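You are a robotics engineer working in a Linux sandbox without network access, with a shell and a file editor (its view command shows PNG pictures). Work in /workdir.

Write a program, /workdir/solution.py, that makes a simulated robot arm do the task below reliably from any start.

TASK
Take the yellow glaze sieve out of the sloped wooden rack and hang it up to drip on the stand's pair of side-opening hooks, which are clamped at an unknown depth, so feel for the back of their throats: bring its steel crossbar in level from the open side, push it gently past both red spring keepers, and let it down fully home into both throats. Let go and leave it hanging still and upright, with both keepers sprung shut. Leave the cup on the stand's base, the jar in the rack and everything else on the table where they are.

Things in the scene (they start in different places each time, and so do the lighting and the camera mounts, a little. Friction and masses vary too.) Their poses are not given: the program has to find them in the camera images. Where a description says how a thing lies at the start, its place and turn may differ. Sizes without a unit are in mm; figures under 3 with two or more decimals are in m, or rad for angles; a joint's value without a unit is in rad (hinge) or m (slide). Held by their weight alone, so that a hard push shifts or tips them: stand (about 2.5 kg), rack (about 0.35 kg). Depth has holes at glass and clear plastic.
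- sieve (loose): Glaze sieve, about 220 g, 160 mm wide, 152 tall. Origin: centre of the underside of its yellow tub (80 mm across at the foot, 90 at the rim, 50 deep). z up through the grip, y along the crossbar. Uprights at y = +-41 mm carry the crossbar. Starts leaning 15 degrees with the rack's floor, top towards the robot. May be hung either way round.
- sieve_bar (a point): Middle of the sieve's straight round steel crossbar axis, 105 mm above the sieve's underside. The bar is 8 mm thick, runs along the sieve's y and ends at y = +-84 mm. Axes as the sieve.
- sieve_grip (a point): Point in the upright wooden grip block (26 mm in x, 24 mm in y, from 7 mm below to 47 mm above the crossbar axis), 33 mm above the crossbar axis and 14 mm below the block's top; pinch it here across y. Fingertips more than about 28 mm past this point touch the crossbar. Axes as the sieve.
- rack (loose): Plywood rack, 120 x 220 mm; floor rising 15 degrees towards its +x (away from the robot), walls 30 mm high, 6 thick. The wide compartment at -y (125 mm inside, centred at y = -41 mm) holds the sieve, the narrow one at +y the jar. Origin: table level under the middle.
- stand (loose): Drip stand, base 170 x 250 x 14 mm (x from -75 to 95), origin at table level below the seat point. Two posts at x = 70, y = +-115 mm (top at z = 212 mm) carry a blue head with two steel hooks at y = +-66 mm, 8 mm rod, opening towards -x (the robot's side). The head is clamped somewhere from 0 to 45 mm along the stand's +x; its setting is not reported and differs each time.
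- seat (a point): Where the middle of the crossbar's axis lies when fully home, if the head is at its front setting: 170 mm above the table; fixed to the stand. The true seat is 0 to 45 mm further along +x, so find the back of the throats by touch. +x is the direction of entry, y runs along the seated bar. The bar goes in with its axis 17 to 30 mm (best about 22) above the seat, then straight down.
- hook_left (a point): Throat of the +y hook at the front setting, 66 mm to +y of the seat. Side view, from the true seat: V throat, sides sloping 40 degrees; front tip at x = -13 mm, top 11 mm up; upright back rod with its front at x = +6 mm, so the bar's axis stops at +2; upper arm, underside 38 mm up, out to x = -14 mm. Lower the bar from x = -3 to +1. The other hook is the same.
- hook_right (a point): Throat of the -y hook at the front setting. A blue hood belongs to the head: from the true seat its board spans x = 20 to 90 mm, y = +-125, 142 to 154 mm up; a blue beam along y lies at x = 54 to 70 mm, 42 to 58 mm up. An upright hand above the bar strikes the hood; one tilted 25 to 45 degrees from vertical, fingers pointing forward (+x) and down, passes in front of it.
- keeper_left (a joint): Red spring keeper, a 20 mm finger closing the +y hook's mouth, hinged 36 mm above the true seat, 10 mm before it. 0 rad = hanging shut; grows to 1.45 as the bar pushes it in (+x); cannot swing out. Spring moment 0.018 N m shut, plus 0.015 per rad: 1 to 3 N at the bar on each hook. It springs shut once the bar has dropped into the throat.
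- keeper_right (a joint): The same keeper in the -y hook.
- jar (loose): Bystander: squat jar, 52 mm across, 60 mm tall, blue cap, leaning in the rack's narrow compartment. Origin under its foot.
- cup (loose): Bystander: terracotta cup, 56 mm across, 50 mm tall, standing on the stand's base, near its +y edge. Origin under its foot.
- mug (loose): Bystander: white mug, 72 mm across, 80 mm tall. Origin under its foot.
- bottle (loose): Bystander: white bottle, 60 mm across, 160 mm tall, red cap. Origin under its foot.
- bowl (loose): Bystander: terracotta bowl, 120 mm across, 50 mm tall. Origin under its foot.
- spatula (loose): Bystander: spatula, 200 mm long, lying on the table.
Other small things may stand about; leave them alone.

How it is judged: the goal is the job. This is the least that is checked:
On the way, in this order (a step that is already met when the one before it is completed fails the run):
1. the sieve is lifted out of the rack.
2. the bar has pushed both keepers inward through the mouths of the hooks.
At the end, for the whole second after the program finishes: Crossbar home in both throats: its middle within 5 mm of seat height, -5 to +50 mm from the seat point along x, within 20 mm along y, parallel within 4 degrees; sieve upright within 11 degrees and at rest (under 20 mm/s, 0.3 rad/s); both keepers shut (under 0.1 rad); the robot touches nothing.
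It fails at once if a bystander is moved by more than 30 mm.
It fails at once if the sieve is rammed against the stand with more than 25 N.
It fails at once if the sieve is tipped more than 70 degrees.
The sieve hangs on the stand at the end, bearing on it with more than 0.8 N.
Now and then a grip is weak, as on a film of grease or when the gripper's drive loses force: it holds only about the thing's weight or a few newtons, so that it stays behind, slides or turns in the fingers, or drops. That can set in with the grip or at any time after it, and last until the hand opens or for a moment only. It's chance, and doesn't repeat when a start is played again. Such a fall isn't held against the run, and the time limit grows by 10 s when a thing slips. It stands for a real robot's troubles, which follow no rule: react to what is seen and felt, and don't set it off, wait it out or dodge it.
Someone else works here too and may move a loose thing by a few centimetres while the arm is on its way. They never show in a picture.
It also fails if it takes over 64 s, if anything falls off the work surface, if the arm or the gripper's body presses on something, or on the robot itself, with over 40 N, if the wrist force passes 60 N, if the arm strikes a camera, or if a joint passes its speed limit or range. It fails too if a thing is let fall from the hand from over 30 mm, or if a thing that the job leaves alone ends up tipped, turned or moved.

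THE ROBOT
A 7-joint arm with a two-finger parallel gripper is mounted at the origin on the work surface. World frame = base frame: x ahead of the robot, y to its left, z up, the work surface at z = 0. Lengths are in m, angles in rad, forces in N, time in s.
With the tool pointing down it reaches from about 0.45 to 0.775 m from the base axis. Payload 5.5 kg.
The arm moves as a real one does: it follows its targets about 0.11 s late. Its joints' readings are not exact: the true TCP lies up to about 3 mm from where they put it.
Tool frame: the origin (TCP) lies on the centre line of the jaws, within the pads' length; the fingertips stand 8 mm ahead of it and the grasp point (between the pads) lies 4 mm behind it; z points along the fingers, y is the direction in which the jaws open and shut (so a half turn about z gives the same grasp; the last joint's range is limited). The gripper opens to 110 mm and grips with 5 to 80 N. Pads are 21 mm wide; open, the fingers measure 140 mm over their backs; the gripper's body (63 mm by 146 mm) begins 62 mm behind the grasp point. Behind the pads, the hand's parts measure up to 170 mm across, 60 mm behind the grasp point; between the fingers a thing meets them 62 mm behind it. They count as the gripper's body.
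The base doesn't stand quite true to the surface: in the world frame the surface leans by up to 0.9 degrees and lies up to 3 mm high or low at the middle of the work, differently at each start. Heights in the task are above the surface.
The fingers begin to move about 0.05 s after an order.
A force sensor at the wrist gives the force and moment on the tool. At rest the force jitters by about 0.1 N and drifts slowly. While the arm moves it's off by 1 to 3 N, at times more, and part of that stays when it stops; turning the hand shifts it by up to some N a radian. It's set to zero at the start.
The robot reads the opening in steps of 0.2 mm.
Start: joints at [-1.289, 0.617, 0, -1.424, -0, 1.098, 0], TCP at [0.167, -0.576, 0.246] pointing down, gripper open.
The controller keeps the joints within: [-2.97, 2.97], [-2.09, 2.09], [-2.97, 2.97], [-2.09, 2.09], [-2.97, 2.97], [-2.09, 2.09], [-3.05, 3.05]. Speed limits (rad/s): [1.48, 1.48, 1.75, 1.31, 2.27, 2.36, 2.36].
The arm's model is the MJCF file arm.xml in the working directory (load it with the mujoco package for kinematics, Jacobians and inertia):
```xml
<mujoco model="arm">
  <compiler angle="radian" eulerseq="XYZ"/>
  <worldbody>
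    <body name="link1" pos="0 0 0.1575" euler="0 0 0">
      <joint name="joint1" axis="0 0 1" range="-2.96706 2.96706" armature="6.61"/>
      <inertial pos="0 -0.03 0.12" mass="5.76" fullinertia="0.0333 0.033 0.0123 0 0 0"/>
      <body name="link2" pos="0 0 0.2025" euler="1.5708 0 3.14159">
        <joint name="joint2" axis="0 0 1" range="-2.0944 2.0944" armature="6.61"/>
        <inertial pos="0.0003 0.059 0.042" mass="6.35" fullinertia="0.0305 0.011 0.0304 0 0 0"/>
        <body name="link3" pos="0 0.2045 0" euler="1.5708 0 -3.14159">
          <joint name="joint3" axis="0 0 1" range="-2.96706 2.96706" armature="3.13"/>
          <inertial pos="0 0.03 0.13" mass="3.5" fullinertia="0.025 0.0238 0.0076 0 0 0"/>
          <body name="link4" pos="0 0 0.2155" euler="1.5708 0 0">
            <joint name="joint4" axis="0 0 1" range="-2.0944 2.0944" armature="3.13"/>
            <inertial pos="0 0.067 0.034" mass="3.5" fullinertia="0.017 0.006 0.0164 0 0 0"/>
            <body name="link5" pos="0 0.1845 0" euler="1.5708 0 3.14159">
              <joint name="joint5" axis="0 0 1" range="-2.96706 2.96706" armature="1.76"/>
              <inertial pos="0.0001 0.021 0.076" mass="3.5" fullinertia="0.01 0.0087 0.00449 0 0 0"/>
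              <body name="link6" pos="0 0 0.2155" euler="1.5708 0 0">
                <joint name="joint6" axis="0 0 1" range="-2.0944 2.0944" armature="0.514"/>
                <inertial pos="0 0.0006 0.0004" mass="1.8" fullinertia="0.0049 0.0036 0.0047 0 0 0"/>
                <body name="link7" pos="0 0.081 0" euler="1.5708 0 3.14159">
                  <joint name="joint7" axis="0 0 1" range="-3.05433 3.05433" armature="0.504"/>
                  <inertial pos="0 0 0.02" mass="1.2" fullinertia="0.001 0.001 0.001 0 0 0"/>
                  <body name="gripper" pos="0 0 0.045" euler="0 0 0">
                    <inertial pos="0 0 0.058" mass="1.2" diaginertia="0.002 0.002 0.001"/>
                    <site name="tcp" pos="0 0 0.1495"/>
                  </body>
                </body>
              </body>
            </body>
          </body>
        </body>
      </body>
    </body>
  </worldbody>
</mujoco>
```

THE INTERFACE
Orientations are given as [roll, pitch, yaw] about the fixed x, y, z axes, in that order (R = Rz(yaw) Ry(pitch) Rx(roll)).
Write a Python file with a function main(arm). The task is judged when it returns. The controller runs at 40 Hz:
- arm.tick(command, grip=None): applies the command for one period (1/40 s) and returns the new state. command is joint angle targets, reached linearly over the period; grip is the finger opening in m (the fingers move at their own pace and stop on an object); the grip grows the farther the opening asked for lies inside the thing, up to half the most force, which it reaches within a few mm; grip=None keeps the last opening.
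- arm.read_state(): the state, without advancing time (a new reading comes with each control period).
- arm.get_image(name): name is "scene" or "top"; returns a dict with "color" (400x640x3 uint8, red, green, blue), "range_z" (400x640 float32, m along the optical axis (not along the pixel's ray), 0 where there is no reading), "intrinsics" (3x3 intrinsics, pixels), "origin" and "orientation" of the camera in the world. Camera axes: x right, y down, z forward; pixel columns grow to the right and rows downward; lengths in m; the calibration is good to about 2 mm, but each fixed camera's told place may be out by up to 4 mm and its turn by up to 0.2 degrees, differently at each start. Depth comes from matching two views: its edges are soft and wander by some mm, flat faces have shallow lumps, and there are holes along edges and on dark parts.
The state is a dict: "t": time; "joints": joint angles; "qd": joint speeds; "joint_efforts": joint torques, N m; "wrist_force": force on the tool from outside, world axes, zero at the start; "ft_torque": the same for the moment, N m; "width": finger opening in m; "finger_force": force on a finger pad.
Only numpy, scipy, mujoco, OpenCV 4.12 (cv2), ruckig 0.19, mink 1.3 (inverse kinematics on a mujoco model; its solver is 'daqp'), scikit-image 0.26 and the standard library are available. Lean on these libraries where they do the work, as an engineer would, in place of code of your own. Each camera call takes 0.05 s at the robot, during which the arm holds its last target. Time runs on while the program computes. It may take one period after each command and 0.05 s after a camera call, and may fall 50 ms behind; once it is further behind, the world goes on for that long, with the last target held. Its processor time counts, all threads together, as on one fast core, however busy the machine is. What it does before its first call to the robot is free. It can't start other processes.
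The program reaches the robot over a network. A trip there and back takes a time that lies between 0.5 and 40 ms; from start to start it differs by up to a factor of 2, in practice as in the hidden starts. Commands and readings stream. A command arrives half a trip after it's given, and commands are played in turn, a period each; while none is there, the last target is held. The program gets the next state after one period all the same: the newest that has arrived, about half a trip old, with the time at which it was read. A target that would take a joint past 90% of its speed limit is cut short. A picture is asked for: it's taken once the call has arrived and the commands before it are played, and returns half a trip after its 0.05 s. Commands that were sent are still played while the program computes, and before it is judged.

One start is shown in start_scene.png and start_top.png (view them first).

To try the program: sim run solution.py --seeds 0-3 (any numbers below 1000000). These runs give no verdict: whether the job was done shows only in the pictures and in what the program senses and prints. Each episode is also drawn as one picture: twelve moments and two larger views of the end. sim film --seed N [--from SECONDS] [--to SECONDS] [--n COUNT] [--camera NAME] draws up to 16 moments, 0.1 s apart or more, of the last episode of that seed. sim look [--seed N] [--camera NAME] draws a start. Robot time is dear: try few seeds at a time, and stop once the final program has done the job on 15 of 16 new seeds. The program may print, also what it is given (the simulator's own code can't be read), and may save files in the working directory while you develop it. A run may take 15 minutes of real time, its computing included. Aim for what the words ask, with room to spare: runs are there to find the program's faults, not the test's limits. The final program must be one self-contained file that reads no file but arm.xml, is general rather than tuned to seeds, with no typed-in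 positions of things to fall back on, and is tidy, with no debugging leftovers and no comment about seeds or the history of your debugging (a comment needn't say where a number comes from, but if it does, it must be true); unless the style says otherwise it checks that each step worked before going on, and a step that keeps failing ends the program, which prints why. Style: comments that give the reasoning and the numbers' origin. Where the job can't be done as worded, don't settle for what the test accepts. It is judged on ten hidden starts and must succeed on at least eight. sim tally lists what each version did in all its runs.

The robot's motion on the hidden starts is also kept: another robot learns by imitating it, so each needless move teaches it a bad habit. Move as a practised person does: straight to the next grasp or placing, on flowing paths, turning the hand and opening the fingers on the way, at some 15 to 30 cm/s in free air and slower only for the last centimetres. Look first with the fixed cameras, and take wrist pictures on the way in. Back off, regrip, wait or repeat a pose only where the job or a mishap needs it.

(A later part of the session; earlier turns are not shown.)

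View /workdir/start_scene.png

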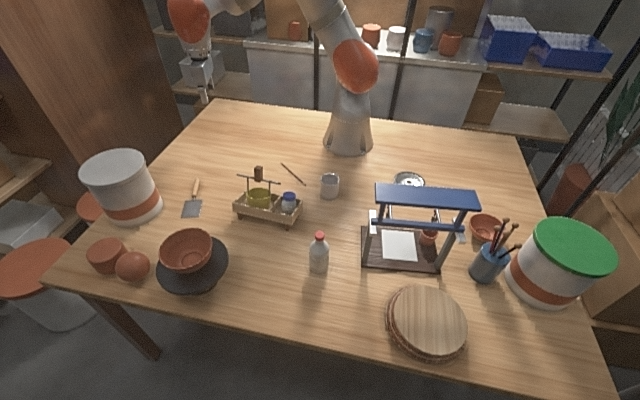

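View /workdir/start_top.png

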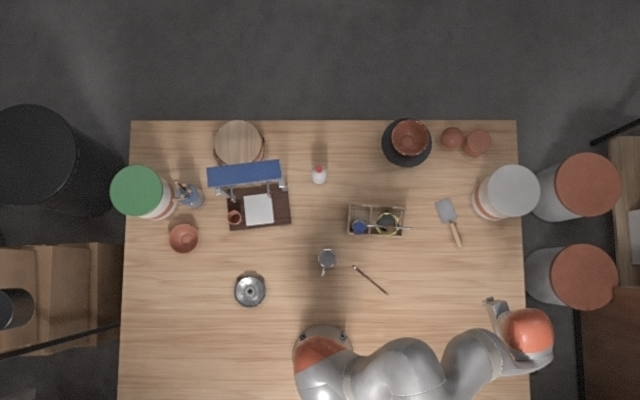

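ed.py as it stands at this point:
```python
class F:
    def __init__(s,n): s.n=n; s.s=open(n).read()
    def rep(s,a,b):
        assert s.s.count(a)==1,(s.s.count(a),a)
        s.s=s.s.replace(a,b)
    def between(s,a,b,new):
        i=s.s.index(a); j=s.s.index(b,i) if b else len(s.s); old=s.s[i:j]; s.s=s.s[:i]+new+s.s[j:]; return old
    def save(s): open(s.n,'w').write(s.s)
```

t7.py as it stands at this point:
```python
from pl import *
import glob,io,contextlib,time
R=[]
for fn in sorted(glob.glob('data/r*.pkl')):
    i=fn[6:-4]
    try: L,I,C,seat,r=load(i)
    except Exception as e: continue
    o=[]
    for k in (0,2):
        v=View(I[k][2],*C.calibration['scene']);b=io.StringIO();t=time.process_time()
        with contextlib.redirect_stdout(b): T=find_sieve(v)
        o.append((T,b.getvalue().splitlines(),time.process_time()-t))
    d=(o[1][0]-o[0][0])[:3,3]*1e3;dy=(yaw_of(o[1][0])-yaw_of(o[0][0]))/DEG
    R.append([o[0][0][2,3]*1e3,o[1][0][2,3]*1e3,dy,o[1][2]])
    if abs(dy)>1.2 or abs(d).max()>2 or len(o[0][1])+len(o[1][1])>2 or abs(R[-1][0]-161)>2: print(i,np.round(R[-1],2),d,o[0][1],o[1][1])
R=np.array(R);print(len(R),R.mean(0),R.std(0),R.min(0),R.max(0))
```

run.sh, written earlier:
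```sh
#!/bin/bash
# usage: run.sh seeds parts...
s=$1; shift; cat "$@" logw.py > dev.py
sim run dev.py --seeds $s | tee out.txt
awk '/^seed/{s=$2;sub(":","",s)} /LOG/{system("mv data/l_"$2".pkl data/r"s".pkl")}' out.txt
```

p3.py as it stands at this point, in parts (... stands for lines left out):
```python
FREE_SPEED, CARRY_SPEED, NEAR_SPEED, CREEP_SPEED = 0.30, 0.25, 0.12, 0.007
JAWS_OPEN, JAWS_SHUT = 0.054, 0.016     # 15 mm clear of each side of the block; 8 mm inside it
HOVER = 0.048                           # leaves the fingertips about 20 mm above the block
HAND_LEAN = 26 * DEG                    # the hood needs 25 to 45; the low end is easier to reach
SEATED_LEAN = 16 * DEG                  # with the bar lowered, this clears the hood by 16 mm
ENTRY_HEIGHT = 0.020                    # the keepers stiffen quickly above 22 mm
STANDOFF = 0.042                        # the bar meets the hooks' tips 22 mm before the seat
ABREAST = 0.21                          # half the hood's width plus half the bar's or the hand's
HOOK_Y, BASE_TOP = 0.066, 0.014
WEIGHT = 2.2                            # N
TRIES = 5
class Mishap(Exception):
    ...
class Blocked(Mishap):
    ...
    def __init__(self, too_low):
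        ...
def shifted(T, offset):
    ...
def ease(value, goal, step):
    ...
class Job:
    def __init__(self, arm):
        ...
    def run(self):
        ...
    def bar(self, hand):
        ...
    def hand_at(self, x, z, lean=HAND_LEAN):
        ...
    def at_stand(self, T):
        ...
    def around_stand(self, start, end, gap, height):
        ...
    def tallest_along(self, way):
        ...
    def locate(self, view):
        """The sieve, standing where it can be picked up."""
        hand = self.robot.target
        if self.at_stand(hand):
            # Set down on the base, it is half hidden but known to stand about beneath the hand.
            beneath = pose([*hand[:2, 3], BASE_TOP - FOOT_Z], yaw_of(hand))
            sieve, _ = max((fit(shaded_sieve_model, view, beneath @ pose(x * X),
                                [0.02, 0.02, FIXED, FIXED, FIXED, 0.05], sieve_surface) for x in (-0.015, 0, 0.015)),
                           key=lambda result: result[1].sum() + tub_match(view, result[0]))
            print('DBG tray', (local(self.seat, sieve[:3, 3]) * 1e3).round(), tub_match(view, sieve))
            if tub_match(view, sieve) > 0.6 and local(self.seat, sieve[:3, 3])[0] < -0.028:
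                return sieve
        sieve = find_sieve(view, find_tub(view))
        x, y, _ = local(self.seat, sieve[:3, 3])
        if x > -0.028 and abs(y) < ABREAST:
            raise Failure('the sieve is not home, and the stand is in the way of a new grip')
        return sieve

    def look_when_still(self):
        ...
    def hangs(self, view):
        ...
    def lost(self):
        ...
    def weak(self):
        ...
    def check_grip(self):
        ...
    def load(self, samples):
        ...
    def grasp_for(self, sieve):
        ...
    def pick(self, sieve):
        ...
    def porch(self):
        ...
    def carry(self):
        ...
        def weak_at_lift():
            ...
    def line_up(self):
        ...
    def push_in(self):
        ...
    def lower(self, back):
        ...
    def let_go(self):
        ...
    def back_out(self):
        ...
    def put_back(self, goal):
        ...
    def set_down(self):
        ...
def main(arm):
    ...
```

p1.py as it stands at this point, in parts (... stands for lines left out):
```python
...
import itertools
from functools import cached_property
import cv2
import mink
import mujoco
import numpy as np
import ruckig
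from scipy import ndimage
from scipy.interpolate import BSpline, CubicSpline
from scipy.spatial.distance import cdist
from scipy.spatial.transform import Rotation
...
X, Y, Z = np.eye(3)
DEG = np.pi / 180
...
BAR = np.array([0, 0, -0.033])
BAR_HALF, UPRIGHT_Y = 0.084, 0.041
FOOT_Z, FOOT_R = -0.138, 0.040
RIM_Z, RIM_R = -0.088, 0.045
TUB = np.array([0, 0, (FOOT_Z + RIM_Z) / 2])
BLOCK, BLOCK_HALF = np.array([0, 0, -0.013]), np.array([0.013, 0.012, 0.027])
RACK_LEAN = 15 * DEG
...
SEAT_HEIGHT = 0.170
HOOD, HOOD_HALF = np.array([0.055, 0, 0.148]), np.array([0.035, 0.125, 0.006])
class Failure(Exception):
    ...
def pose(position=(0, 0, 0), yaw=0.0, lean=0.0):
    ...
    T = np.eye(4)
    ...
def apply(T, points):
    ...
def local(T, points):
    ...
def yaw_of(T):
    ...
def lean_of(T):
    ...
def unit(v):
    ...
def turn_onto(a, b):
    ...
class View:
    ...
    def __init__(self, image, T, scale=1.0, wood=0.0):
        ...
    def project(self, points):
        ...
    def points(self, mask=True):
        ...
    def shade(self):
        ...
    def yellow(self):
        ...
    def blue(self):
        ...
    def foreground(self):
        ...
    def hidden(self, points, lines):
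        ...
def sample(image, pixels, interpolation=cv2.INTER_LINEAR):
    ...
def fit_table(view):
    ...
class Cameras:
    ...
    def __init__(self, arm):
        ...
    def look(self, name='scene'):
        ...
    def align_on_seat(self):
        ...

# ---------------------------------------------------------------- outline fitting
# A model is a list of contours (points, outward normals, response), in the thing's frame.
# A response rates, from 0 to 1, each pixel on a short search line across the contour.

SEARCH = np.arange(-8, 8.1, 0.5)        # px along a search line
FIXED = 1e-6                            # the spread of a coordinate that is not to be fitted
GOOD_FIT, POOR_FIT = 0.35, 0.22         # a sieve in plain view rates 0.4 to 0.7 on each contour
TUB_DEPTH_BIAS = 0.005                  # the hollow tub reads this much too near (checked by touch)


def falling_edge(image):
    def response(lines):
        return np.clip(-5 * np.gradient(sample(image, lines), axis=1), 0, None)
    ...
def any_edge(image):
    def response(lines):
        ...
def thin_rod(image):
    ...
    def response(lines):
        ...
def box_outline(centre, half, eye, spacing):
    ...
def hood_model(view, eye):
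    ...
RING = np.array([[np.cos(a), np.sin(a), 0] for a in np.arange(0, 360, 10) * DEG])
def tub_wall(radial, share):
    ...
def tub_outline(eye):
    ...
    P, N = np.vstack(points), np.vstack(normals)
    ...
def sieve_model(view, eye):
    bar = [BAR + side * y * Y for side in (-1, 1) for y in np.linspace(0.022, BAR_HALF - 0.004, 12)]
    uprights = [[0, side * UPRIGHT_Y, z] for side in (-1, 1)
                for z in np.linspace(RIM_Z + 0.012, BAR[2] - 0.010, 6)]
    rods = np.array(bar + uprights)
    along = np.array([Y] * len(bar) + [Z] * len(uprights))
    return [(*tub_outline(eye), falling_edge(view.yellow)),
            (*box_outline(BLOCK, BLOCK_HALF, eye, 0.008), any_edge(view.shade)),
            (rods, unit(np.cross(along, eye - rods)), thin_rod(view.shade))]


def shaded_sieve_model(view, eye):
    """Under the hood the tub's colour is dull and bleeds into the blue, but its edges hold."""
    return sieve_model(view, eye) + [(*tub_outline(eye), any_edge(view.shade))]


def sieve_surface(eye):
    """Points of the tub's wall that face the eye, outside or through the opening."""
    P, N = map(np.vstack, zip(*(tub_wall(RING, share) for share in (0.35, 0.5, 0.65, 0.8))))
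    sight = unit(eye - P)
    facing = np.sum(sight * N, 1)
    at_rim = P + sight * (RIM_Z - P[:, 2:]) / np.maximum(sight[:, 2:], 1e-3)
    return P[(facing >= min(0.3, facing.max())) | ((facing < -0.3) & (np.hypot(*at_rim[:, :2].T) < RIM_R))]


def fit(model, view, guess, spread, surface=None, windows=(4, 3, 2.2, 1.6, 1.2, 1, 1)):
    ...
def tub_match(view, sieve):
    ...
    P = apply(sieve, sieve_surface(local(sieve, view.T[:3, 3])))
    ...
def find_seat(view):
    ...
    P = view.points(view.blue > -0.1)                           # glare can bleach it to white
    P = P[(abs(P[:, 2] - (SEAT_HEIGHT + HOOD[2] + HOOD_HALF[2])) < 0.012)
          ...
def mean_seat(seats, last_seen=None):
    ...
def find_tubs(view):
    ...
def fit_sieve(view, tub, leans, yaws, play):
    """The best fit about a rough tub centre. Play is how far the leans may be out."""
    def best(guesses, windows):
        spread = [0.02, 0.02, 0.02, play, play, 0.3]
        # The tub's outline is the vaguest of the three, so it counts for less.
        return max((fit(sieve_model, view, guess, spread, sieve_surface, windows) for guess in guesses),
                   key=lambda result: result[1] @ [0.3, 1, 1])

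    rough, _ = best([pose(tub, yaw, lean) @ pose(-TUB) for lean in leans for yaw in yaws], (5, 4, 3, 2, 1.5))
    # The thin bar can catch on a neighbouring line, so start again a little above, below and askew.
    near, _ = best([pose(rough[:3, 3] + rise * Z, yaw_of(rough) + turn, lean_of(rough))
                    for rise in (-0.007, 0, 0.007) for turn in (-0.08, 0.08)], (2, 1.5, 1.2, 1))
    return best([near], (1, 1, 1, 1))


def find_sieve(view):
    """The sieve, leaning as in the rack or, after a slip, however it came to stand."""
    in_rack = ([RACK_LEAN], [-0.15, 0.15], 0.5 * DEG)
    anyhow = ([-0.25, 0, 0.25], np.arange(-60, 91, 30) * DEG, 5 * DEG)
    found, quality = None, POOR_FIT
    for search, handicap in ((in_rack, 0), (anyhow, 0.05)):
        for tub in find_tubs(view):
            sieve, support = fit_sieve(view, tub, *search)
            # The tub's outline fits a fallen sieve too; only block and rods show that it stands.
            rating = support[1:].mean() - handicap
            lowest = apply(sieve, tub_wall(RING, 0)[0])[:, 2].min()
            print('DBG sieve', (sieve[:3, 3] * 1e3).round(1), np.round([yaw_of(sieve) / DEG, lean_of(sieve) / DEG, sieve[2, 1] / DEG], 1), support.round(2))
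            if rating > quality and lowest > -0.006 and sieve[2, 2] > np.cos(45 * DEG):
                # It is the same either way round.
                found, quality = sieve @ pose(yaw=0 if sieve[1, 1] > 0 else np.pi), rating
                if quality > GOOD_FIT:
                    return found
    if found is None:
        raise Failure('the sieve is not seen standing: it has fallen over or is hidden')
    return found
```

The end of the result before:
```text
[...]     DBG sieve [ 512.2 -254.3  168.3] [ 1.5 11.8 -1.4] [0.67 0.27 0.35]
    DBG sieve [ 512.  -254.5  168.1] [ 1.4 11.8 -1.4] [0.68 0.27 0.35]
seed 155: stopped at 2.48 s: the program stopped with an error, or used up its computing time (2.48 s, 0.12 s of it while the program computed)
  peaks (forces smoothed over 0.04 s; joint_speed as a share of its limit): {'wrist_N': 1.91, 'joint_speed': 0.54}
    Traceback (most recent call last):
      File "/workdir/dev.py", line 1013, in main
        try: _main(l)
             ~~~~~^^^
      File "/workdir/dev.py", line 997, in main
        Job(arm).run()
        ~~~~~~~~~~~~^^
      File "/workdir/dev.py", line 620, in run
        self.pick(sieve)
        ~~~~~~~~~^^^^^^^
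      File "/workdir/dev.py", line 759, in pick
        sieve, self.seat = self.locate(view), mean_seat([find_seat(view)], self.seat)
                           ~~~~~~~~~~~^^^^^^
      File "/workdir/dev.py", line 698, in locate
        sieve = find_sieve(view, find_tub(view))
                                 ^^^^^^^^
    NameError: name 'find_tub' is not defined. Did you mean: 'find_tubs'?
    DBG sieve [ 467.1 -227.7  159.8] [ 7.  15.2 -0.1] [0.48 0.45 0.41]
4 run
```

```bash
cd /workdir; python - <<'E'
from ed import F
f=F('p3.py');f.rep("find_sieve(view, find_tub(view))","find_sieve(view)");f.save()
f=F('p1.py')
f.rep("    return [(*tub_outline(eye), falling_edge(view.yellow)),\n","    return [(*tub_outline(eye), any_edge(view.shade)),\n")
f.between("def shaded_sieve_model","def sieve_surface",'''def coloured_sieve_model(view, eye):
    """With the yellow patch's outline added: blurred, but hard to mistake for another edge."""
    return sieve_model(view, eye) + [(*tub_outline(eye), falling_edge(view.yellow))]


''')
f.between("    def best(guesses, windows):","def find_sieve",'''    def best(model, guesses, windows):
        spread = [0.02, 0.02, 0.02, play, play, 0.3]
        return max((fit(model, view, guess, spread, sieve_surface, windows) for guess in guesses),
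                   key=lambda result: result[1].sum())

    guesses = [pose(tub, yaw, lean) @ pose(-TUB) for lean in leans for yaw in yaws]
    rough, _ = best(coloured_sieve_model, guesses, (5, 4, 3, 2, 1.5))
    # The thin bar can catch on a neighbouring line, so start again a little above, below and askew.
    guesses = [pose(rough[:3, 3] + rise * Z, yaw_of(rough) + turn, lean_of(rough))
               for rise in (-0.007, 0, 0.007) for turn in (-0.08, 0.08)]
    near, _ = best(sieve_model, guesses, (2, 1.5, 1.2, 1))
    return best(sieve_model, [near], (1, 1, 1, 1))


''')
f.save()
E
sed -i 's/shaded_sieve_model/coloured_sieve_model/g' p3.py; sed -i 's/^R=\[\]/R=[];np.set_printoptions(precision=2,suppress=True)/' t7.py; OMP_NUM_THREADS=1 python t7.py
```

```text
10 [163.3  163.11   0.52   0.06] [-0.7   0.07 -0.19] ['DBG sieve [483.9 147.9 163.3] [-17.2  15.2   0. ] [0.36 0.42 0.54]'] ['DBG sieve [483.3 148.  163.1] [-16.7  15.1   0. ] [0.28 0.38 0.46]']
100 [161.19 161.82   2.1    0.06] [-0.24 -0.23  0.63] ['DBG sieve [477.1 135.5 161.2] [-1.4 15.1  0. ] [0.36 0.54 0.45]'] ['DBG sieve [476.9 135.3 161.8] [ 0.7 15.1  0. ] [0.44 0.54 0.39]']
126 [162.23 162.18   2.41   0.07] [ 2.01  0.5  -0.05] ['DBG sieve [ 507.8 -336.9  162.2] [ 7.7 15.1  0. ] [0.37 0.51 0.51]'] ['DBG sieve [ 509.8 -336.4  162.2] [10.1 15.1 -0. ] [0.39 0.65 0.47]']
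130 [164.28 164.56   0.19   0.06] [ 0.43 -0.03  0.28] ['DBG sieve [508.4 142.1 164.3] [-8.3 15.2 -0. ] [0.31 0.4  0.42]'] ['DBG sieve [508.8 142.1 164.6] [-8.1 15.2 -0. ] [0.31 0.41 0.42]']
142 [163.38 163.3   -0.31   0.06] [ 0.04  0.05 -0.07] ['DBG sieve [468.2 175.8 163.4] [-3.  15.3  0.1] [0.38 0.47 0.45]'] ['DBG sieve [468.2 175.8 163.3] [-3.3 15.3  0.1] [0.38 0.43 0.46]']
153 [164.09 162.59   0.55   0.06] [ 0.1  -0.19 -1.51] ['DBG sieve [ 511.  -254.2  164.1] [-0.6 15.1 -0. ] [0.46 0.31 0.38]', 'DBG sieve [ 511.  -254.2  164.1] [-0.6 15.1 -0. ] [0.46 0.31 0.38]', 'DBG sieve [ 507.8 -254.9  162.1] [-0.6 17.  -0.1] [0.46 0.3  0.38]', 'DBG sieve [ 508.1 -254.8  162.3] [-0.8 17.  -0. ] [0.46 0.3  0.38]'] ['DBG sieve [ 511.1 -254.4  162.6] [-0. 15. -0.] [0.46 0.39 0.41]']
155 [160.79 160.95  -1.3    0.06] [-0.56  0.65  0.16] ['DBG sieve [ 466.1 -227.3  160.8] [ 8.5 15.1 -0. ] [0.33 0.47 0.41]'] ['DBG sieve [ 465.5 -226.6  161. ] [ 7.2 15.1 -0. ] [0.33 0.63 0.54]']
6 [160.83 157.94   0.56   0.07] [-1.15 -1.06 -2.89] ['DBG sieve [ 606.6 -327.   160.8] [-8. 15. -0.] [0.43 0.57 0.4 ]'] ['DBG sieve [ 605.5 -328.1  157.9] [-7.4 15.1 -0. ] [0.52 0.52 0.44]']
49 [161.24 161.21   0.06   0.06] [1.02 1.13 0.58 0.  ] [159.74 157.94  -1.3    0.06] [164.28 164.56   2.41   0.07]
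```

```bash
cd /workdir; sed -i 's/0.35, 0.22 /0.32, 0.22 /; s/rates 0.4 to 0.7 on each contour/rates 0.35 to 0.65 on block and rods/' p1.py; bash run.sh 100,126,130,153,155 p1.py p2.py p3.py | grep -v -E "LOG|printed|DBG seat |landed|drawn" | sed 's/ DBG still//g'; cat p3.py | grep -v DBG
```

```text
seed 100: stopped at 14.27 s: the program stopped with an error, or used up its computing time (14.27 s, 0.13 s of it while the program computed)
  peaks (forces smoothed over 0.04 s; joint_speed as a share of its limit): {'wrist_N': 6.17, 'joint_speed': 0.49}
    Traceback (most recent call last):
      File "/workdir/dev.py", line 1018, in main
        _pk.dump((l.L,l.I),open(f'data/l_{h}.pkl','wb'))
        ~~~~~~~~^^^^^^^^^^^^^^^^^^^^^^^^^^^^^^^^^^^^^^^^
    OSError: [Errno 27] File too large
    DBG sieve [477.1 135.5 161.2] [-1.4 15.1  0. ] [0.36 0.54 0.45]
    DBG sieve [476.7 135.3 161.6] [ 0.5 15.1  0. ] [0.44 0.55 0.39]
    DBG grip 5.0 23.8 40.0
    DBG line 7.6 [2.6 1.9 0. ] off [-0.5 -0.9  2.7] [22.7 20.1 26. ] [0.31 0.16 0.13 0.42] 1.0
    DBG keepers -15.9 back 2.2 [-3.2 -0.  -2.5] skew 2.53 z 20.0 peak 4.9
    DBG seated 11.5 3 [[0.5, -0.8], [0.2, -0.4]] [[-0.0, 2.5], [-0.3, 2.1]] drop 21.2
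    0.73 0.82 0.71 0.54 0.32 0.4 0.54 0.63 0.53 0.34 0.25 0.28 0.34 0.39 0.35 0.24 0.2 0.23 0.26 0.21 0.17 0.17 0.2 0.2 0.17 0.17 0.18 0.15 0.13 DBG end [-0.4  1.1 -1.7] -1.4 [0.4  0.4  0.01 0.6 ] 0.9 stand [-0.1  0.2  0. ]
    The sieve hangs still in both throats.
seed 126: ran (14.07 s, 0.12 s of it while the program computed)
  peaks (forces smoothed over 0.04 s; joint_speed as a share of its limit): {'wrist_N': 6.22, 'joint_speed': 0.6}
    DBG sieve [ 507.8 -336.9  162.2] [ 7.7 15.1  0. ] [0.37 0.51 0.51]
    DBG sieve [ 509.3 -337.   161.1] [11.6 15.1 -0.1] [0.38 0.65 0.47]
    DBG grip 4.0 24.0 39.4
    DBG line 7.2 [0.2 0.3 0. ] off [-0.  -1.9 -1.2] [ 0.1 -1.6 26. ] [0.18 0.01 0.05 0.07] 0.71
    DBG keepers -12.9 back 5.6 [-3.2  0.2 -2.9] skew 1.21 z 20.0 peak 4.5
    DBG seated 11.5 3 [[-0.3, -0.1], [-0.1, -1.5]] [[0.0, 2.2], [0.3, 1.5]] drop 21.7
    0.14 DBG end [-1.1  1.4  3. ] -0.4 [0.28 0.2  0.03 0.13] 0.81 stand [0.4 0.7 0. ]
    The sieve hangs still in both throats.
seed 130: ran (14.27 s, 0.13 s of it while the program computed)
  peaks (forces smoothed over 0.04 s; joint_speed as a share of its limit): {'wrist_N': 6.76, 'joint_speed': 0.59}
    DBG sieve [508.4 142.1 164.3] [-8.3 15.2 -0. ] [0.31 0.4  0.42]
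    DBG sieve [507.9 142.8 163.2] [-9.1 15.1  0. ] [0.29 0.41 0.46]
    DBG grip 5.2 24.0 39.7
    DBG line 7.9 [0.8 0.6 0. ] off [-0.7  2.6 -2.3] [14.6 14.  26. ] [0.21 0.   0.15 0.27] 0.95
    DBG keepers -15.2 back 3.2 [-2.7  0.1 -2.7] skew 1.58 z 20.0 peak 4.5
    DBG seated 11.7 3 [[-0.5, -1.0], [0.5, -0.6]] [[0.2, 2.5], [-0.3, 1.6]] drop 17.7
    0.1 DBG end [-1.1  0.8  2.8] 0.1 [0.29 0.22 0.04 0.37] 0.95 stand [-0.7 -0.4 -0. ]
    The sieve hangs still in both throats.
seed 153: ran (14.32 s, 0.12 s of it while the program computed)
  peaks (forces smoothed over 0.04 s; joint_speed as a share of its limit): {'wrist_N': 5.41, 'joint_speed': 0.6}
    DBG sieve [ 511.  -254.2  164.1] [-0.6 15.1 -0. ] [0.46 0.31 0.38]
    DBG sieve [ 510.7 -254.8  162. ] [ 0.3 15.  -0. ] [0.45 0.41 0.41]
    DBG grip 4.2 24.0 39.4
    DBG line 7.1 [ 0.2 -0.4  0. ] off [ 0.  -0.7  1.8] [ 0.  -1.9 26. ] [0.3  0.03 0.1  0.38] 0.9
    DBG keepers -14.3 back 3.8 [-3.   0.1 -2.7] skew 0.04 z 20.0 peak 4.3
    DBG seated 11.7 3 [[-0.0, -0.3], [1.4, -1.8]] [[0.1, 1.9], [0.4, 1.8]] drop 20.9
    0.07 DBG end [-1.4  0.8  4.3] -0.0 [0.33 0.25 0.1  0.48] 0.94 stand [ 0.2 -0.  -0. ]
    The sieve hangs still in both throats.
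seed 155: ran (13.89 s, 0.12 s of it while the program computed)
  peaks (forces smoothed over 0.04 s; joint_speed as a share of its limit): {'wrist_N': 6.06, 'joint_speed': 0.57}
    DBG sieve [ 466.1 -227.3  160.8] [ 8.5 15.1 -0. ] [0.33 0.47 0.41]
    DBG sieve [ 465.2 -226.8  160.7] [ 7.2 15.1 -0.1] [0.33 0.63 0.53]
    DBG grip 3.9 23.8 39.9
    DBG line 6.9 [0.6 0.1 0. ] off [-1.3  0.3 -0.3] [13.  12.2 26. ] [0.39 0.   0.17 0.26] 0.92
    DBG keepers -14.2 back 4.1 [-2.8  0.1 -2.7] skew 0.46 z 20.0 peak 4.8
    DBG seated 11.3 3 [[-0.6, -0.3], [-0.6, -1.1]] [[0.2, 2.0], [0.0, 1.5]] drop 22.6
    0.08 DBG end [-1.9 -1.6  4.5] -0.2 [0.32 0.28 0.04 0.23] 0.75 stand [ 0.4  0.2 -0. ]
    The sieve hangs still in both throats.
5 run


# ---------------------------------------------------------------- the job

FREE_SPEED, CARRY_SPEED, NEAR_SPEED, CREEP_SPEED = 0.30, 0.25, 0.12, 0.007
JAWS_OPEN, JAWS_SHUT = 0.054, 0.016     # 15 mm clear of each side of the block; 8 mm inside it
HOVER = 0.048                           # leaves the fingertips about 20 mm above the block
HAND_LEAN = 26 * DEG                    # the hood needs 25 to 45; the low end is easier to reach
SEATED_LEAN = 16 * DEG                  # with the bar lowered, this clears the hood by 16 mm
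ENTRY_HEIGHT = 0.020                    # the keepers stiffen quickly above 22 mm
STANDOFF = 0.042                        # the bar meets the hooks' tips 22 mm before the seat
ABREAST = 0.21                          # half the hood's width plus half the bar's or the hand's
HOOK_Y, BASE_TOP = 0.066, 0.014
WEIGHT = 2.2                            # N
TRIES = 5


class Mishap(Exception):
    """A step went wrong in a way that another try can mend."""


class Blocked(Mishap):
    """The bar met the hooks rather than their mouths."""

    def __init__(self, too_low):
        super().__init__(f"the bar came in too {'low' if too_low else 'high'}")
        self.correction = 0.007 if too_low else -0.005


def shifted(T, offset):
    return pose(offset) @ T


def ease(value, goal, step):
    return value + np.clip(goal - value, -step, step)


class Job:
    def __init__(self, arm):
        self.robot = Robot()
        self.cameras = Cameras(arm)
        self.robot.connect(arm, self.cameras.table)
        self.seat = self.cameras.align_on_seat()
        self.things = self.cameras.first[1].points()    # all that stands on the table
        self.first_sieve = find_sieve(self.cameras.first[0])
        self.held = None                                # the sieve in the hand's frame
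        self.rest = None                                # the wrist's reading just before the keepers
        self.skew = 0.0                                 # the hand's yaw that squares the held bar
        self.entry_height = ENTRY_HEIGHT

    def run(self):
        sieve, blocked = self.first_sieve, False
        for _ in range(TRIES):
            try:
                if self.held is None:
                    self.pick(sieve)
                    self.carry()
                self.line_up()
                self.lower(self.push_in())
                self.let_go()
            except Mishap as mishap:
                print(f"{self.robot.state['t']:.1f} s: {mishap}")
                self.back_out()
                # One miss of the mouths calls for another height; anything else for a new grip.
                blocked = isinstance(mishap, Blocked) and not blocked and not self.lost()
                if blocked:
                    self.entry_height += mishap.correction
                    continue
                self.entry_height = ENTRY_HEIGHT
                self.set_down()
            view = self.look_when_still()
            if self.hangs(view):
                print('The sieve hangs still in both throats.')
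                return
            sieve = self.locate(view)
        raise Failure(f'the sieve is not hung after {TRIES} tries')

    # ---- where things are

    def bar(self, hand):
        """The middle of the held bar, in the seat's frame."""
        return local(self.seat, apply(hand @ self.held, BAR))

    def hand_at(self, x, z, lean=HAND_LEAN):
        """The hand that holds the bar at (x, 0, z) from the seat, square to the hooks."""
        bar, yaw = apply(self.seat, [x, 0, z]), yaw_of(self.seat) + self.skew
        to_hand = pose(-apply(self.held, BAR))
        reachable = lean
        for _ in range(3):              # the hand's place and the lean it allows depend on each other
            reachable = self.robot.lean_within_reach((pose(bar, yaw, reachable) @ to_hand)[:3, 3], yaw, lean)
        return pose(bar, yaw, reachable) @ to_hand

    def at_stand(self, T):
        x, y, _ = local(self.seat, T[:3, 3])
        return x > -0.075 and abs(y) < HOOD_HALF[1]

    def around_stand(self, start, end, gap, height):
        """Corners that keep a move the gap in front of the seat while it is abreast of the stand."""
        a, b = local(self.seat, start[:3, 3]), local(self.seat, end[:3, 3])
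        corners = []
        for side in np.sign(a[1] - b[1]) * np.array([ABREAST, -ABREAST]):
            if (a[1] - side) * (b[1] - side) < 0:
                share = (side - a[1]) / (b[1] - a[1])
                x = np.clip(a[0] + share * (b[0] - a[0]), -gap - 0.05, -gap)     # nor too near the base
                p = apply(self.seat, [x, side, height - SEAT_HEIGHT])
                yaw = yaw_of(start) + share * (yaw_of(end) - yaw_of(start))
                lean = lean_of(start) + share * (lean_of(end) - lean_of(start))
                corners.append(pose(p, yaw, self.robot.lean_within_reach(p, yaw, lean)))
        return corners

    def tallest_along(self, way):
        """Height of the tallest thing that the tub passes over, the sieve and stand aside."""
        P = self.things[(self.things[:, 2] > 0.03) & (self.things[:, 2] < 0.2)]
        P = P[(np.linalg.norm(P[:, :2] - way[0][:2, 3], axis=1) > BAR_HALF + 0.025)
              & (np.linalg.norm(P[:, :2] - self.first_sieve[:2, 3], axis=1) > BAR_HALF + 0.025)]
        x, y, _ = local(self.seat, P).T
        P = P[(x < -0.05) | (abs(y) > HOOD_HALF[1] + 0.05)]
        track = np.vstack([np.linspace(a[:2, 3], b[:2, 3], 20) for a, b in zip(way, way[1:])])
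        heights = np.sort(P[cdist(P[:, :2], track).min(1) < RIM_R + 0.03, 2])
        return heights[-20] if len(heights) >= 20 else 0.03         # the top few are stray points

    def locate(self, view):
        """The sieve, standing where it can be picked up."""
        hand = self.robot.target
        if self.at_stand(hand):
            # Set down on the base, it is half hidden but known to stand about beneath the hand.
            beneath = pose([*hand[:2, 3], BASE_TOP - FOOT_Z], yaw_of(hand))
            sieve, _ = max((fit(coloured_sieve_model, view, beneath @ pose(x * X),
                                [0.02, 0.02, FIXED, FIXED, FIXED, 0.05], sieve_surface) for x in (-0.015, 0, 0.015)),
                           key=lambda result: result[1].sum() + tub_match(view, result[0]))
            if tub_match(view, sieve) > 0.6 and local(self.seat, sieve[:3, 3])[0] < -0.028:
                return sieve
        sieve = find_sieve(view)
        x, y, _ = local(self.seat, sieve[:3, 3])
        if x > -0.028 and abs(y) < ABREAST:
            raise Failure('the sieve is not home, and the stand is in the way of a new grip')
        return sieve

    def look_when_still(self):
        """A picture taken once nothing swings beneath the hooks. A swing takes 0.6 s and was
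        seen to die out within 2.5 s; five pictures span nearly half of one."""
        patches = []
        for _ in range(120):
            view = self.cameras.look()
            centre = view.project(apply(self.seat, TUB - BAR))
            patch = cv2.GaussianBlur(cv2.getRectSubPix(view.rgb[..., 2], (36, 36), tuple(centre)), (0, 0), 1)
            patches.append(patch / patch.mean())
            if len(patches) >= 5 and np.percentile(np.ptp(patches[-5:], axis=0), 97) < 0.14:
                return view
        raise Failure('the sieve does not come to rest')

    def hangs(self, view):
        home = mean_seat([find_seat(view)], self.seat) @ pose(-BAR)
        seen, support = fit(coloured_sieve_model, view, home, [0.004, 0.01, 0.01, 0.02, 0.05, 0.02], sieve_surface)
        off = local(home, seen[:3, 3])
        return tub_match(view, seen) > 0.4 and np.all(abs(off) < [0.012, 0.018, 0.010])

    def lost(self):
        return self.robot.state['width'] < 0.020

    def weak(self):
        return self.lost() or self.robot.state['finger_force'] < 20     # a sound grip reads 40 N

    def check_grip(self):
        if self.weak():
            raise Mishap('the grip gave way')

    def load(self, samples):
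        """The stand's force on the bar, and its moment about the bar's middle, in the seat's axes."""
        force, moment = self.robot.wrench(samples) - self.rest
        lever = self.robot.hand[:3, :3] @ (apply(self.held, BAR) - SENSOR)
        return np.array([force, moment - np.cross(lever, force)]) @ self.seat[:3, :3]

    # ---- the steps

    def grasp_for(self, sieve):
        """Lean the hand so that the sieve will be upright at the hooks, as far as reach allows."""
        p, yaw, lean = sieve[:3, 3], yaw_of(sieve), min(lean_of(sieve), RACK_LEAN) + HAND_LEAN
        return pose(p, yaw, min(self.robot.lean_within_reach(p + rise * Z, yaw, lean) for rise in (0, HOVER)))

    def pick(self, sieve):
        robot = self.robot
        for _ in range(TRIES):
            start, hover = robot.target, shifted(self.grasp_for(sieve), HOVER * Z)
            distance = np.linalg.norm((hover - start)[:3, 3])
            if distance < 0.012:
                break
            corners = self.around_stand(start, hover, 0.11, max(start[2, 3], hover[2, 3]))
            if not robot.move(corners + [hover], FREE_SPEED, JAWS_OPEN, robot.bump_guard(15)):
                raise Failure('the hand met something on its way to the sieve')
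            view = self.cameras.look()  # sieve or stand may have been moved meanwhile
            sieve, self.seat = self.locate(view), mean_seat([find_seat(view)], self.seat)

        grasp = self.grasp_for(sieve)
        if not robot.move([shifted(grasp, 0.7 * HOVER * Z), grasp], NEAR_SPEED, JAWS_OPEN, robot.bump_guard(7)):
            raise Mishap('the fingers met something above the grip')
        robot.jaws(JAWS_SHUT, 0.09)
        for _ in range(3):              # the fingers run this far behind their order
            robot.tick()
        if abs(robot.state['width'] - 2 * BLOCK_HALF[1]) > 0.004:
            raise Mishap('the jaws did not close squarely on the grip block')
        self.check_grip()
        # The pads centre and square the block, which leaves only the difference in lean.
        self.held, self.skew = pose(lean=lean_of(sieve) - lean_of(grasp)), 0.0

    def porch(self):
        """The corner by which the sieve, hanging plumb, turns in between the hooks. Coming from
        the side any closer, the tub's rim would clip the near hook."""
        return self.hand_at(-0.095, self.entry_height + 0.018, -lean_of(self.held))

    def carry(self):
        robot = self.robot
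        start, entry = robot.target, self.hand_at(-STANDOFF, self.entry_height)
        corners = []
        if not self.at_stand(start):
            porch = self.porch()
            way = [start, *self.around_stand(start, porch, 0.06, porch[2, 3]), porch]
            height = max(self.tallest_along(way) + 0.035 - FOOT_Z, start[2, 3] + 0.1)
            top = shifted(start, (height - start[2, 3]) * Z)
            plumb = pose(top[:3, 3], yaw_of(top), -lean_of(self.held))
            # The first corner keeps the lift straight until the tub is above the rack's walls.
            corners = [shifted(start, 0.01 * Z), top, *self.around_stand(plumb, porch, 0.06, height), porch]

        def weak_at_lift():
            return self.weak() and np.linalg.norm((robot.target - start)[:2, 3]) < 0.005

        # If the grip weakens later on, the stand's base is the next clear place to put it down.
        bumped = robot.bump_guard(10)
        if robot.move(corners + [entry], CARRY_SPEED, stop=lambda: self.lost() or weak_at_lift() or bumped()):
            return
        if self.weak():
            self.put_back(start)
            raise Mishap('the grip gave way')
        # A knock, or a weakness that has passed: go on with care, from further off the stand.
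        here = robot.target
        clear = shifted(here, max(entry[2, 3] + 0.03 - here[2, 3], 0) * Z)
        if self.at_stand(here):
            clear = shifted(clear, -0.04 * self.seat[:3, 0])
        robot.move([clear], NEAR_SPEED)
        self.seat = mean_seat([find_seat(self.cameras.look())], self.seat)
        porch = self.porch()
        corners = [*self.around_stand(clear, porch, 0.06, clear[2, 3]), porch]
        if not robot.move(corners + [self.hand_at(-STANDOFF, self.entry_height)], 0.15, stop=robot.bump_guard(10)):
            raise Failure('the way to the hooks is blocked')

    def line_up(self):
        """Look whether the stand is still where it was, and the sieve where it was gripped."""
        robot = self.robot
        top, scene = self.cameras.look('top'), self.cameras.look()      # by the second the arm is still
        seat = mean_seat([find_seat(scene), find_seat(top)], self.seat)
        hand = robot.target
        expected = hand @ self.held
        seen, support = fit(coloured_sieve_model, scene, expected, [0.002, 0.006, 0.008, FIXED, 0.1, FIXED], sieve_surface)
        off = (seen - expected)[:3, 3] @ seat[:3, :3]
        self.seat = seat
        # Half hidden by the hood, the sieve's height shows only to some 5 mm: enough to tell a
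        # slip, but worse than the height known from the grasp, which therefore stands.
        slipped = (tub_match(scene, seen) < 0.3 or off[2] < -0.011
                   or abs(lean_of(seen) - lean_of(expected)) > 12 * DEG)
        if not slipped:
            # The pads fix it sideways, so an offset that way is the camera's own error, and most
            # of it holds for the stand too.
            self.seat = seat @ pose(-0.85 * off[1] * Y)
        x, y, _ = self.bar(hand)
        if not -0.015 < x + STANDOFF < 0.008 or abs(y) > 0.012 or abs(yaw_of(hand) - yaw_of(seat)) > 3 * DEG:
            robot.move([self.porch()] * int(abs(y) > 0.03) + [self.hand_at(-STANDOFF, self.entry_height)], NEAR_SPEED)
        if slipped:
            raise Mishap('the sieve has slid or turned in the fingers')

    def push_in(self):
        """Push the bar past the keepers until it touches the back rods. Returns its x there.

        The keepers take 3 to 5 N and the stand was found to give way at 5 to 6, so no force
        threshold tells the back from the keepers. But the keepers' force changes smoothly, while
        the back adds a step, about 18 mm after they are first felt. Both show best in the moment
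        at the wrist, which is several times less noisy than the force."""
        robot = self.robot
        start = robot.target
        x, z = self.bar(start)[0], self.entry_height
        first = self.hand_at(x, z)
        shift = (start - first)[:3, 3]
        turn = np.array([yaw_of(start) - yaw_of(first), lean_of(start) - lean_of(first)])
        lever = (start[:3, :3] @ (SENSOR - apply(self.held, BAR)))[2]
        speed, here, past, keepers, pushes = 0.0, x, 0.0, None, []
        work, skew = 0.0, None
        for tick in itertools.count(1):
            speed = ease(speed, 0.009 if past > 0.009 else 0.028, 0.004)
            x += speed * PERIOD
            hand = self.hand_at(x, z)
            fade = (1 + np.cos(np.pi * min(tick / 18, 1))) / 2          # finish lining up on the way
            robot.servo(pose(hand[:3, 3] + fade * shift, *([yaw_of(hand), lean_of(hand)] + fade * turn)))
            self.check_grip()

            before, here = here, self.bar(robot.hand)[0]
            pushes.append(robot.wrench()[1] @ self.seat[:3, 1] / lever)     # N at the bar
            stepped = tick > 14 and pushes[-1] - min(pushes[-4:]) > 0.5
            if keepers is None:
                if stepped:
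                    keepers, self.rest = here, robot.wrench(10, age=3)
                elif here > 0.002:
                    raise Mishap('the keepers were not felt')
                continue

            past, force = here - keepers, self.load(3)[0]
            if stepped and past > 0.013:
                return here
            # Swinging keepers press the bar down, whereas the hooks' tips lift it. Near their
            # hinges the keepers hardly give at all.
            lifted = force[2] > (1 if past < 0.011 else 0)
            if lifted or -force[0] > (5.5 if past < 0.003 else 8):
                robot.recoil(-0.001 * self.seat[:3, 0])
                raise Blocked(too_low=lifted)
            if past > 0.025:
                raise Mishap('the back of the throats was not felt')
            if -force[0] > 4.5 and past < 0.011:        # lower down, the keepers open more easily
                z = ease(z, self.entry_height - 0.004, 0.0003)

            # The block can sit a degree or two askew in the pads. One end of the bar then leads,
            # by the extra work it has done on its keeper over a keeper's force.
            if skew is None:
                work += (robot.wrench() - self.rest)[1, 2] / HOOK_Y * (here - before)
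                if past > 0.008:
                    lead = np.clip(work / max(-force[0] / 2, 1), -0.007, 0.007)
                    skew = self.skew + lead / (2 * HOOK_Y)
                    keepers += abs(lead) / 2
            else:
                self.skew = ease(self.skew, skew, 0.1 * DEG)

    def lower(self, back):
        """Let the bar down until each end bears squarely on its hook, giving way to the slopes."""
        robot = self.robot
        x, _, z = self.bar(robot.target)
        top, lean = z, lean_of(robot.target)
        upright = np.clip(-lean_of(self.held), SEATED_LEAN, 45 * DEG)
        ends = np.zeros((2, 2))         # how far the +y and the -y end have given way, in x and z
        speed, landed, settled = 0.0, False, 0
        for _ in range(int(5 / PERIOD)):
            force, moment = self.load(3)
            difference = np.array([-moment[2], moment[0]]) / HOOK_Y
            loads = (force[::2] + np.array([difference, -difference])) / 2      # rows and columns as ends
            drop = top - self.bar(robot.hand)[2]
            if landed and force[2] < 0.2:               # it was only a keeper snapping shut
                landed = self.load(1)[0][2] > 0.5
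            elif not landed and drop > 0.012 and self.load(1)[0][2] > 1.0:
                landed, speed = True, 0.0
                z += 0.0008             # most of what the arm has yet to follow
            if landed:
                # m/s per N; less in z, where the contact is stiffer and the arm's lag makes it ring.
                ends += np.clip(loads - [0, WEIGHT], -3, 3) * [0.0025, 0.0013] * PERIOD
                home = np.all(loads[:, 1] > WEIGHT / 2) and np.all(abs(loads[:, 0]) < 0.25 * loads[:, 1])
                settled = settled + 1 if home else 0
                if settled == 3:
                    break
            else:
                speed = ease(speed, 0.03 if top - z < 0.014 else 0.01, 0.004)
                z -= speed * PERIOD
                x = ease(x, back - 0.0024, 0.0012)      # the throat's bottom is 2 mm before the back
            if drop > 0.036:
                break
            # Turn about the bar on the way down, so that the sieve hangs plumb when let go.
            share = (1 - np.cos(np.pi * min((top - z) / 0.017, 1))) / 2
            (dx, dz), (yaw, roll) = ends.mean(0), (ends[0] - ends[1]) * [-1, 1] / (2 * HOOK_Y)
            pivot, twist = self.seat @ pose([x + dx, 0, z + dz]), np.eye(4)
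            twist[:3, :3] = Rotation.from_rotvec(np.clip([roll, 0, yaw], -4 * DEG, 4 * DEG)).as_matrix()
            robot.servo(pivot @ twist @ np.linalg.inv(pivot) @ self.hand_at(x + dx, z + dz, lean + share * (upright - lean)))
            if self.lost():
                return                  # it can only have dropped into the throats
        if not landed:
            raise Mishap('the bar found no bottom in the throats')

    def let_go(self):
        """Open, and draw the fingers back along themselves, clear of block and hood."""
        robot = self.robot
        robot.jaws(0.036, 0.07)
        self.held = self.rest = None
        robot.move([shifted(robot.target, 0.055 * Z - 0.035 * self.seat[:3, 0])], 0.18, JAWS_OPEN)

    # ---- after a mishap

    def back_out(self):
        """Withdraw the bar the way it came. If it has slipped down behind the hooks' tips,
        pulling would drag the stand: let go instead."""
        robot = self.robot
        if self.held is None or self.rest is None:
            return
        hand = robot.target
        for distance in np.arange(0, self.bar(hand)[0] + STANDOFF, 0.035 * PERIOD):
            robot.servo(shifted(hand, -distance * self.seat[:3, 0]))
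            if self.lost() or self.load(2)[0, 0] > 2.5:
                robot.recoil(0.001 * self.seat[:3, 0])
                self.let_go()
                break
        self.rest = None

    def put_back(self, goal):
        """Lower the sieve until its weight comes off the hand, at about the given hand pose."""
        robot = self.robot
        if not self.lost():
            # It may hang up to 25 mm low in the fingers. From there on creep, and let go at the
            # first touch: against a rigid floor the force grows by some 40 N per mm.
            if robot.target[2, 3] > goal[2, 3] + 0.03:
                robot.move([shifted(goal, 0.027 * Z)], NEAR_SPEED, stop=self.lost)
            hand = robot.target
            for tick in range(int((hand[2, 3] - goal[2, 3] + 0.003) / (CREEP_SPEED * PERIOD))):
                robot.servo(shifted(hand, -CREEP_SPEED * PERIOD * tick * Z))
                relief = (robot.wrench() - robot.wrench(3, age=3))[0, 2]
                if self.lost() or relief > (0.7 * WEIGHT if tick > 10 else 2 * WEIGHT):     # at first the arm still shakes
                    break
            robot.recoil(0.001 * Z, grip=2 * BLOCK_HALF[1] + 0.004)
        self.held = None

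    def set_down(self):
        """Free the hand for a new grip, standing the sieve on the stand's base if it is still held."""
        robot = self.robot
        if self.held is not None:
            hand = robot.target
            self.put_back(pose([*hand[:2, 3], BASE_TOP - FOOT_Z], yaw_of(hand), max(-lean_of(self.held), 20 * DEG)))
        robot.jaws(JAWS_OPEN, 0.15)
        hand = robot.target
        robot.move([shifted(hand, np.clip(0.21 - hand[2, 3], 0.001, HOVER) * Z)], NEAR_SPEED)


def main(arm):
    try:
        Job(arm).run()
    except Failure as failure:
        print(f'Stopped: {failure}.')
```

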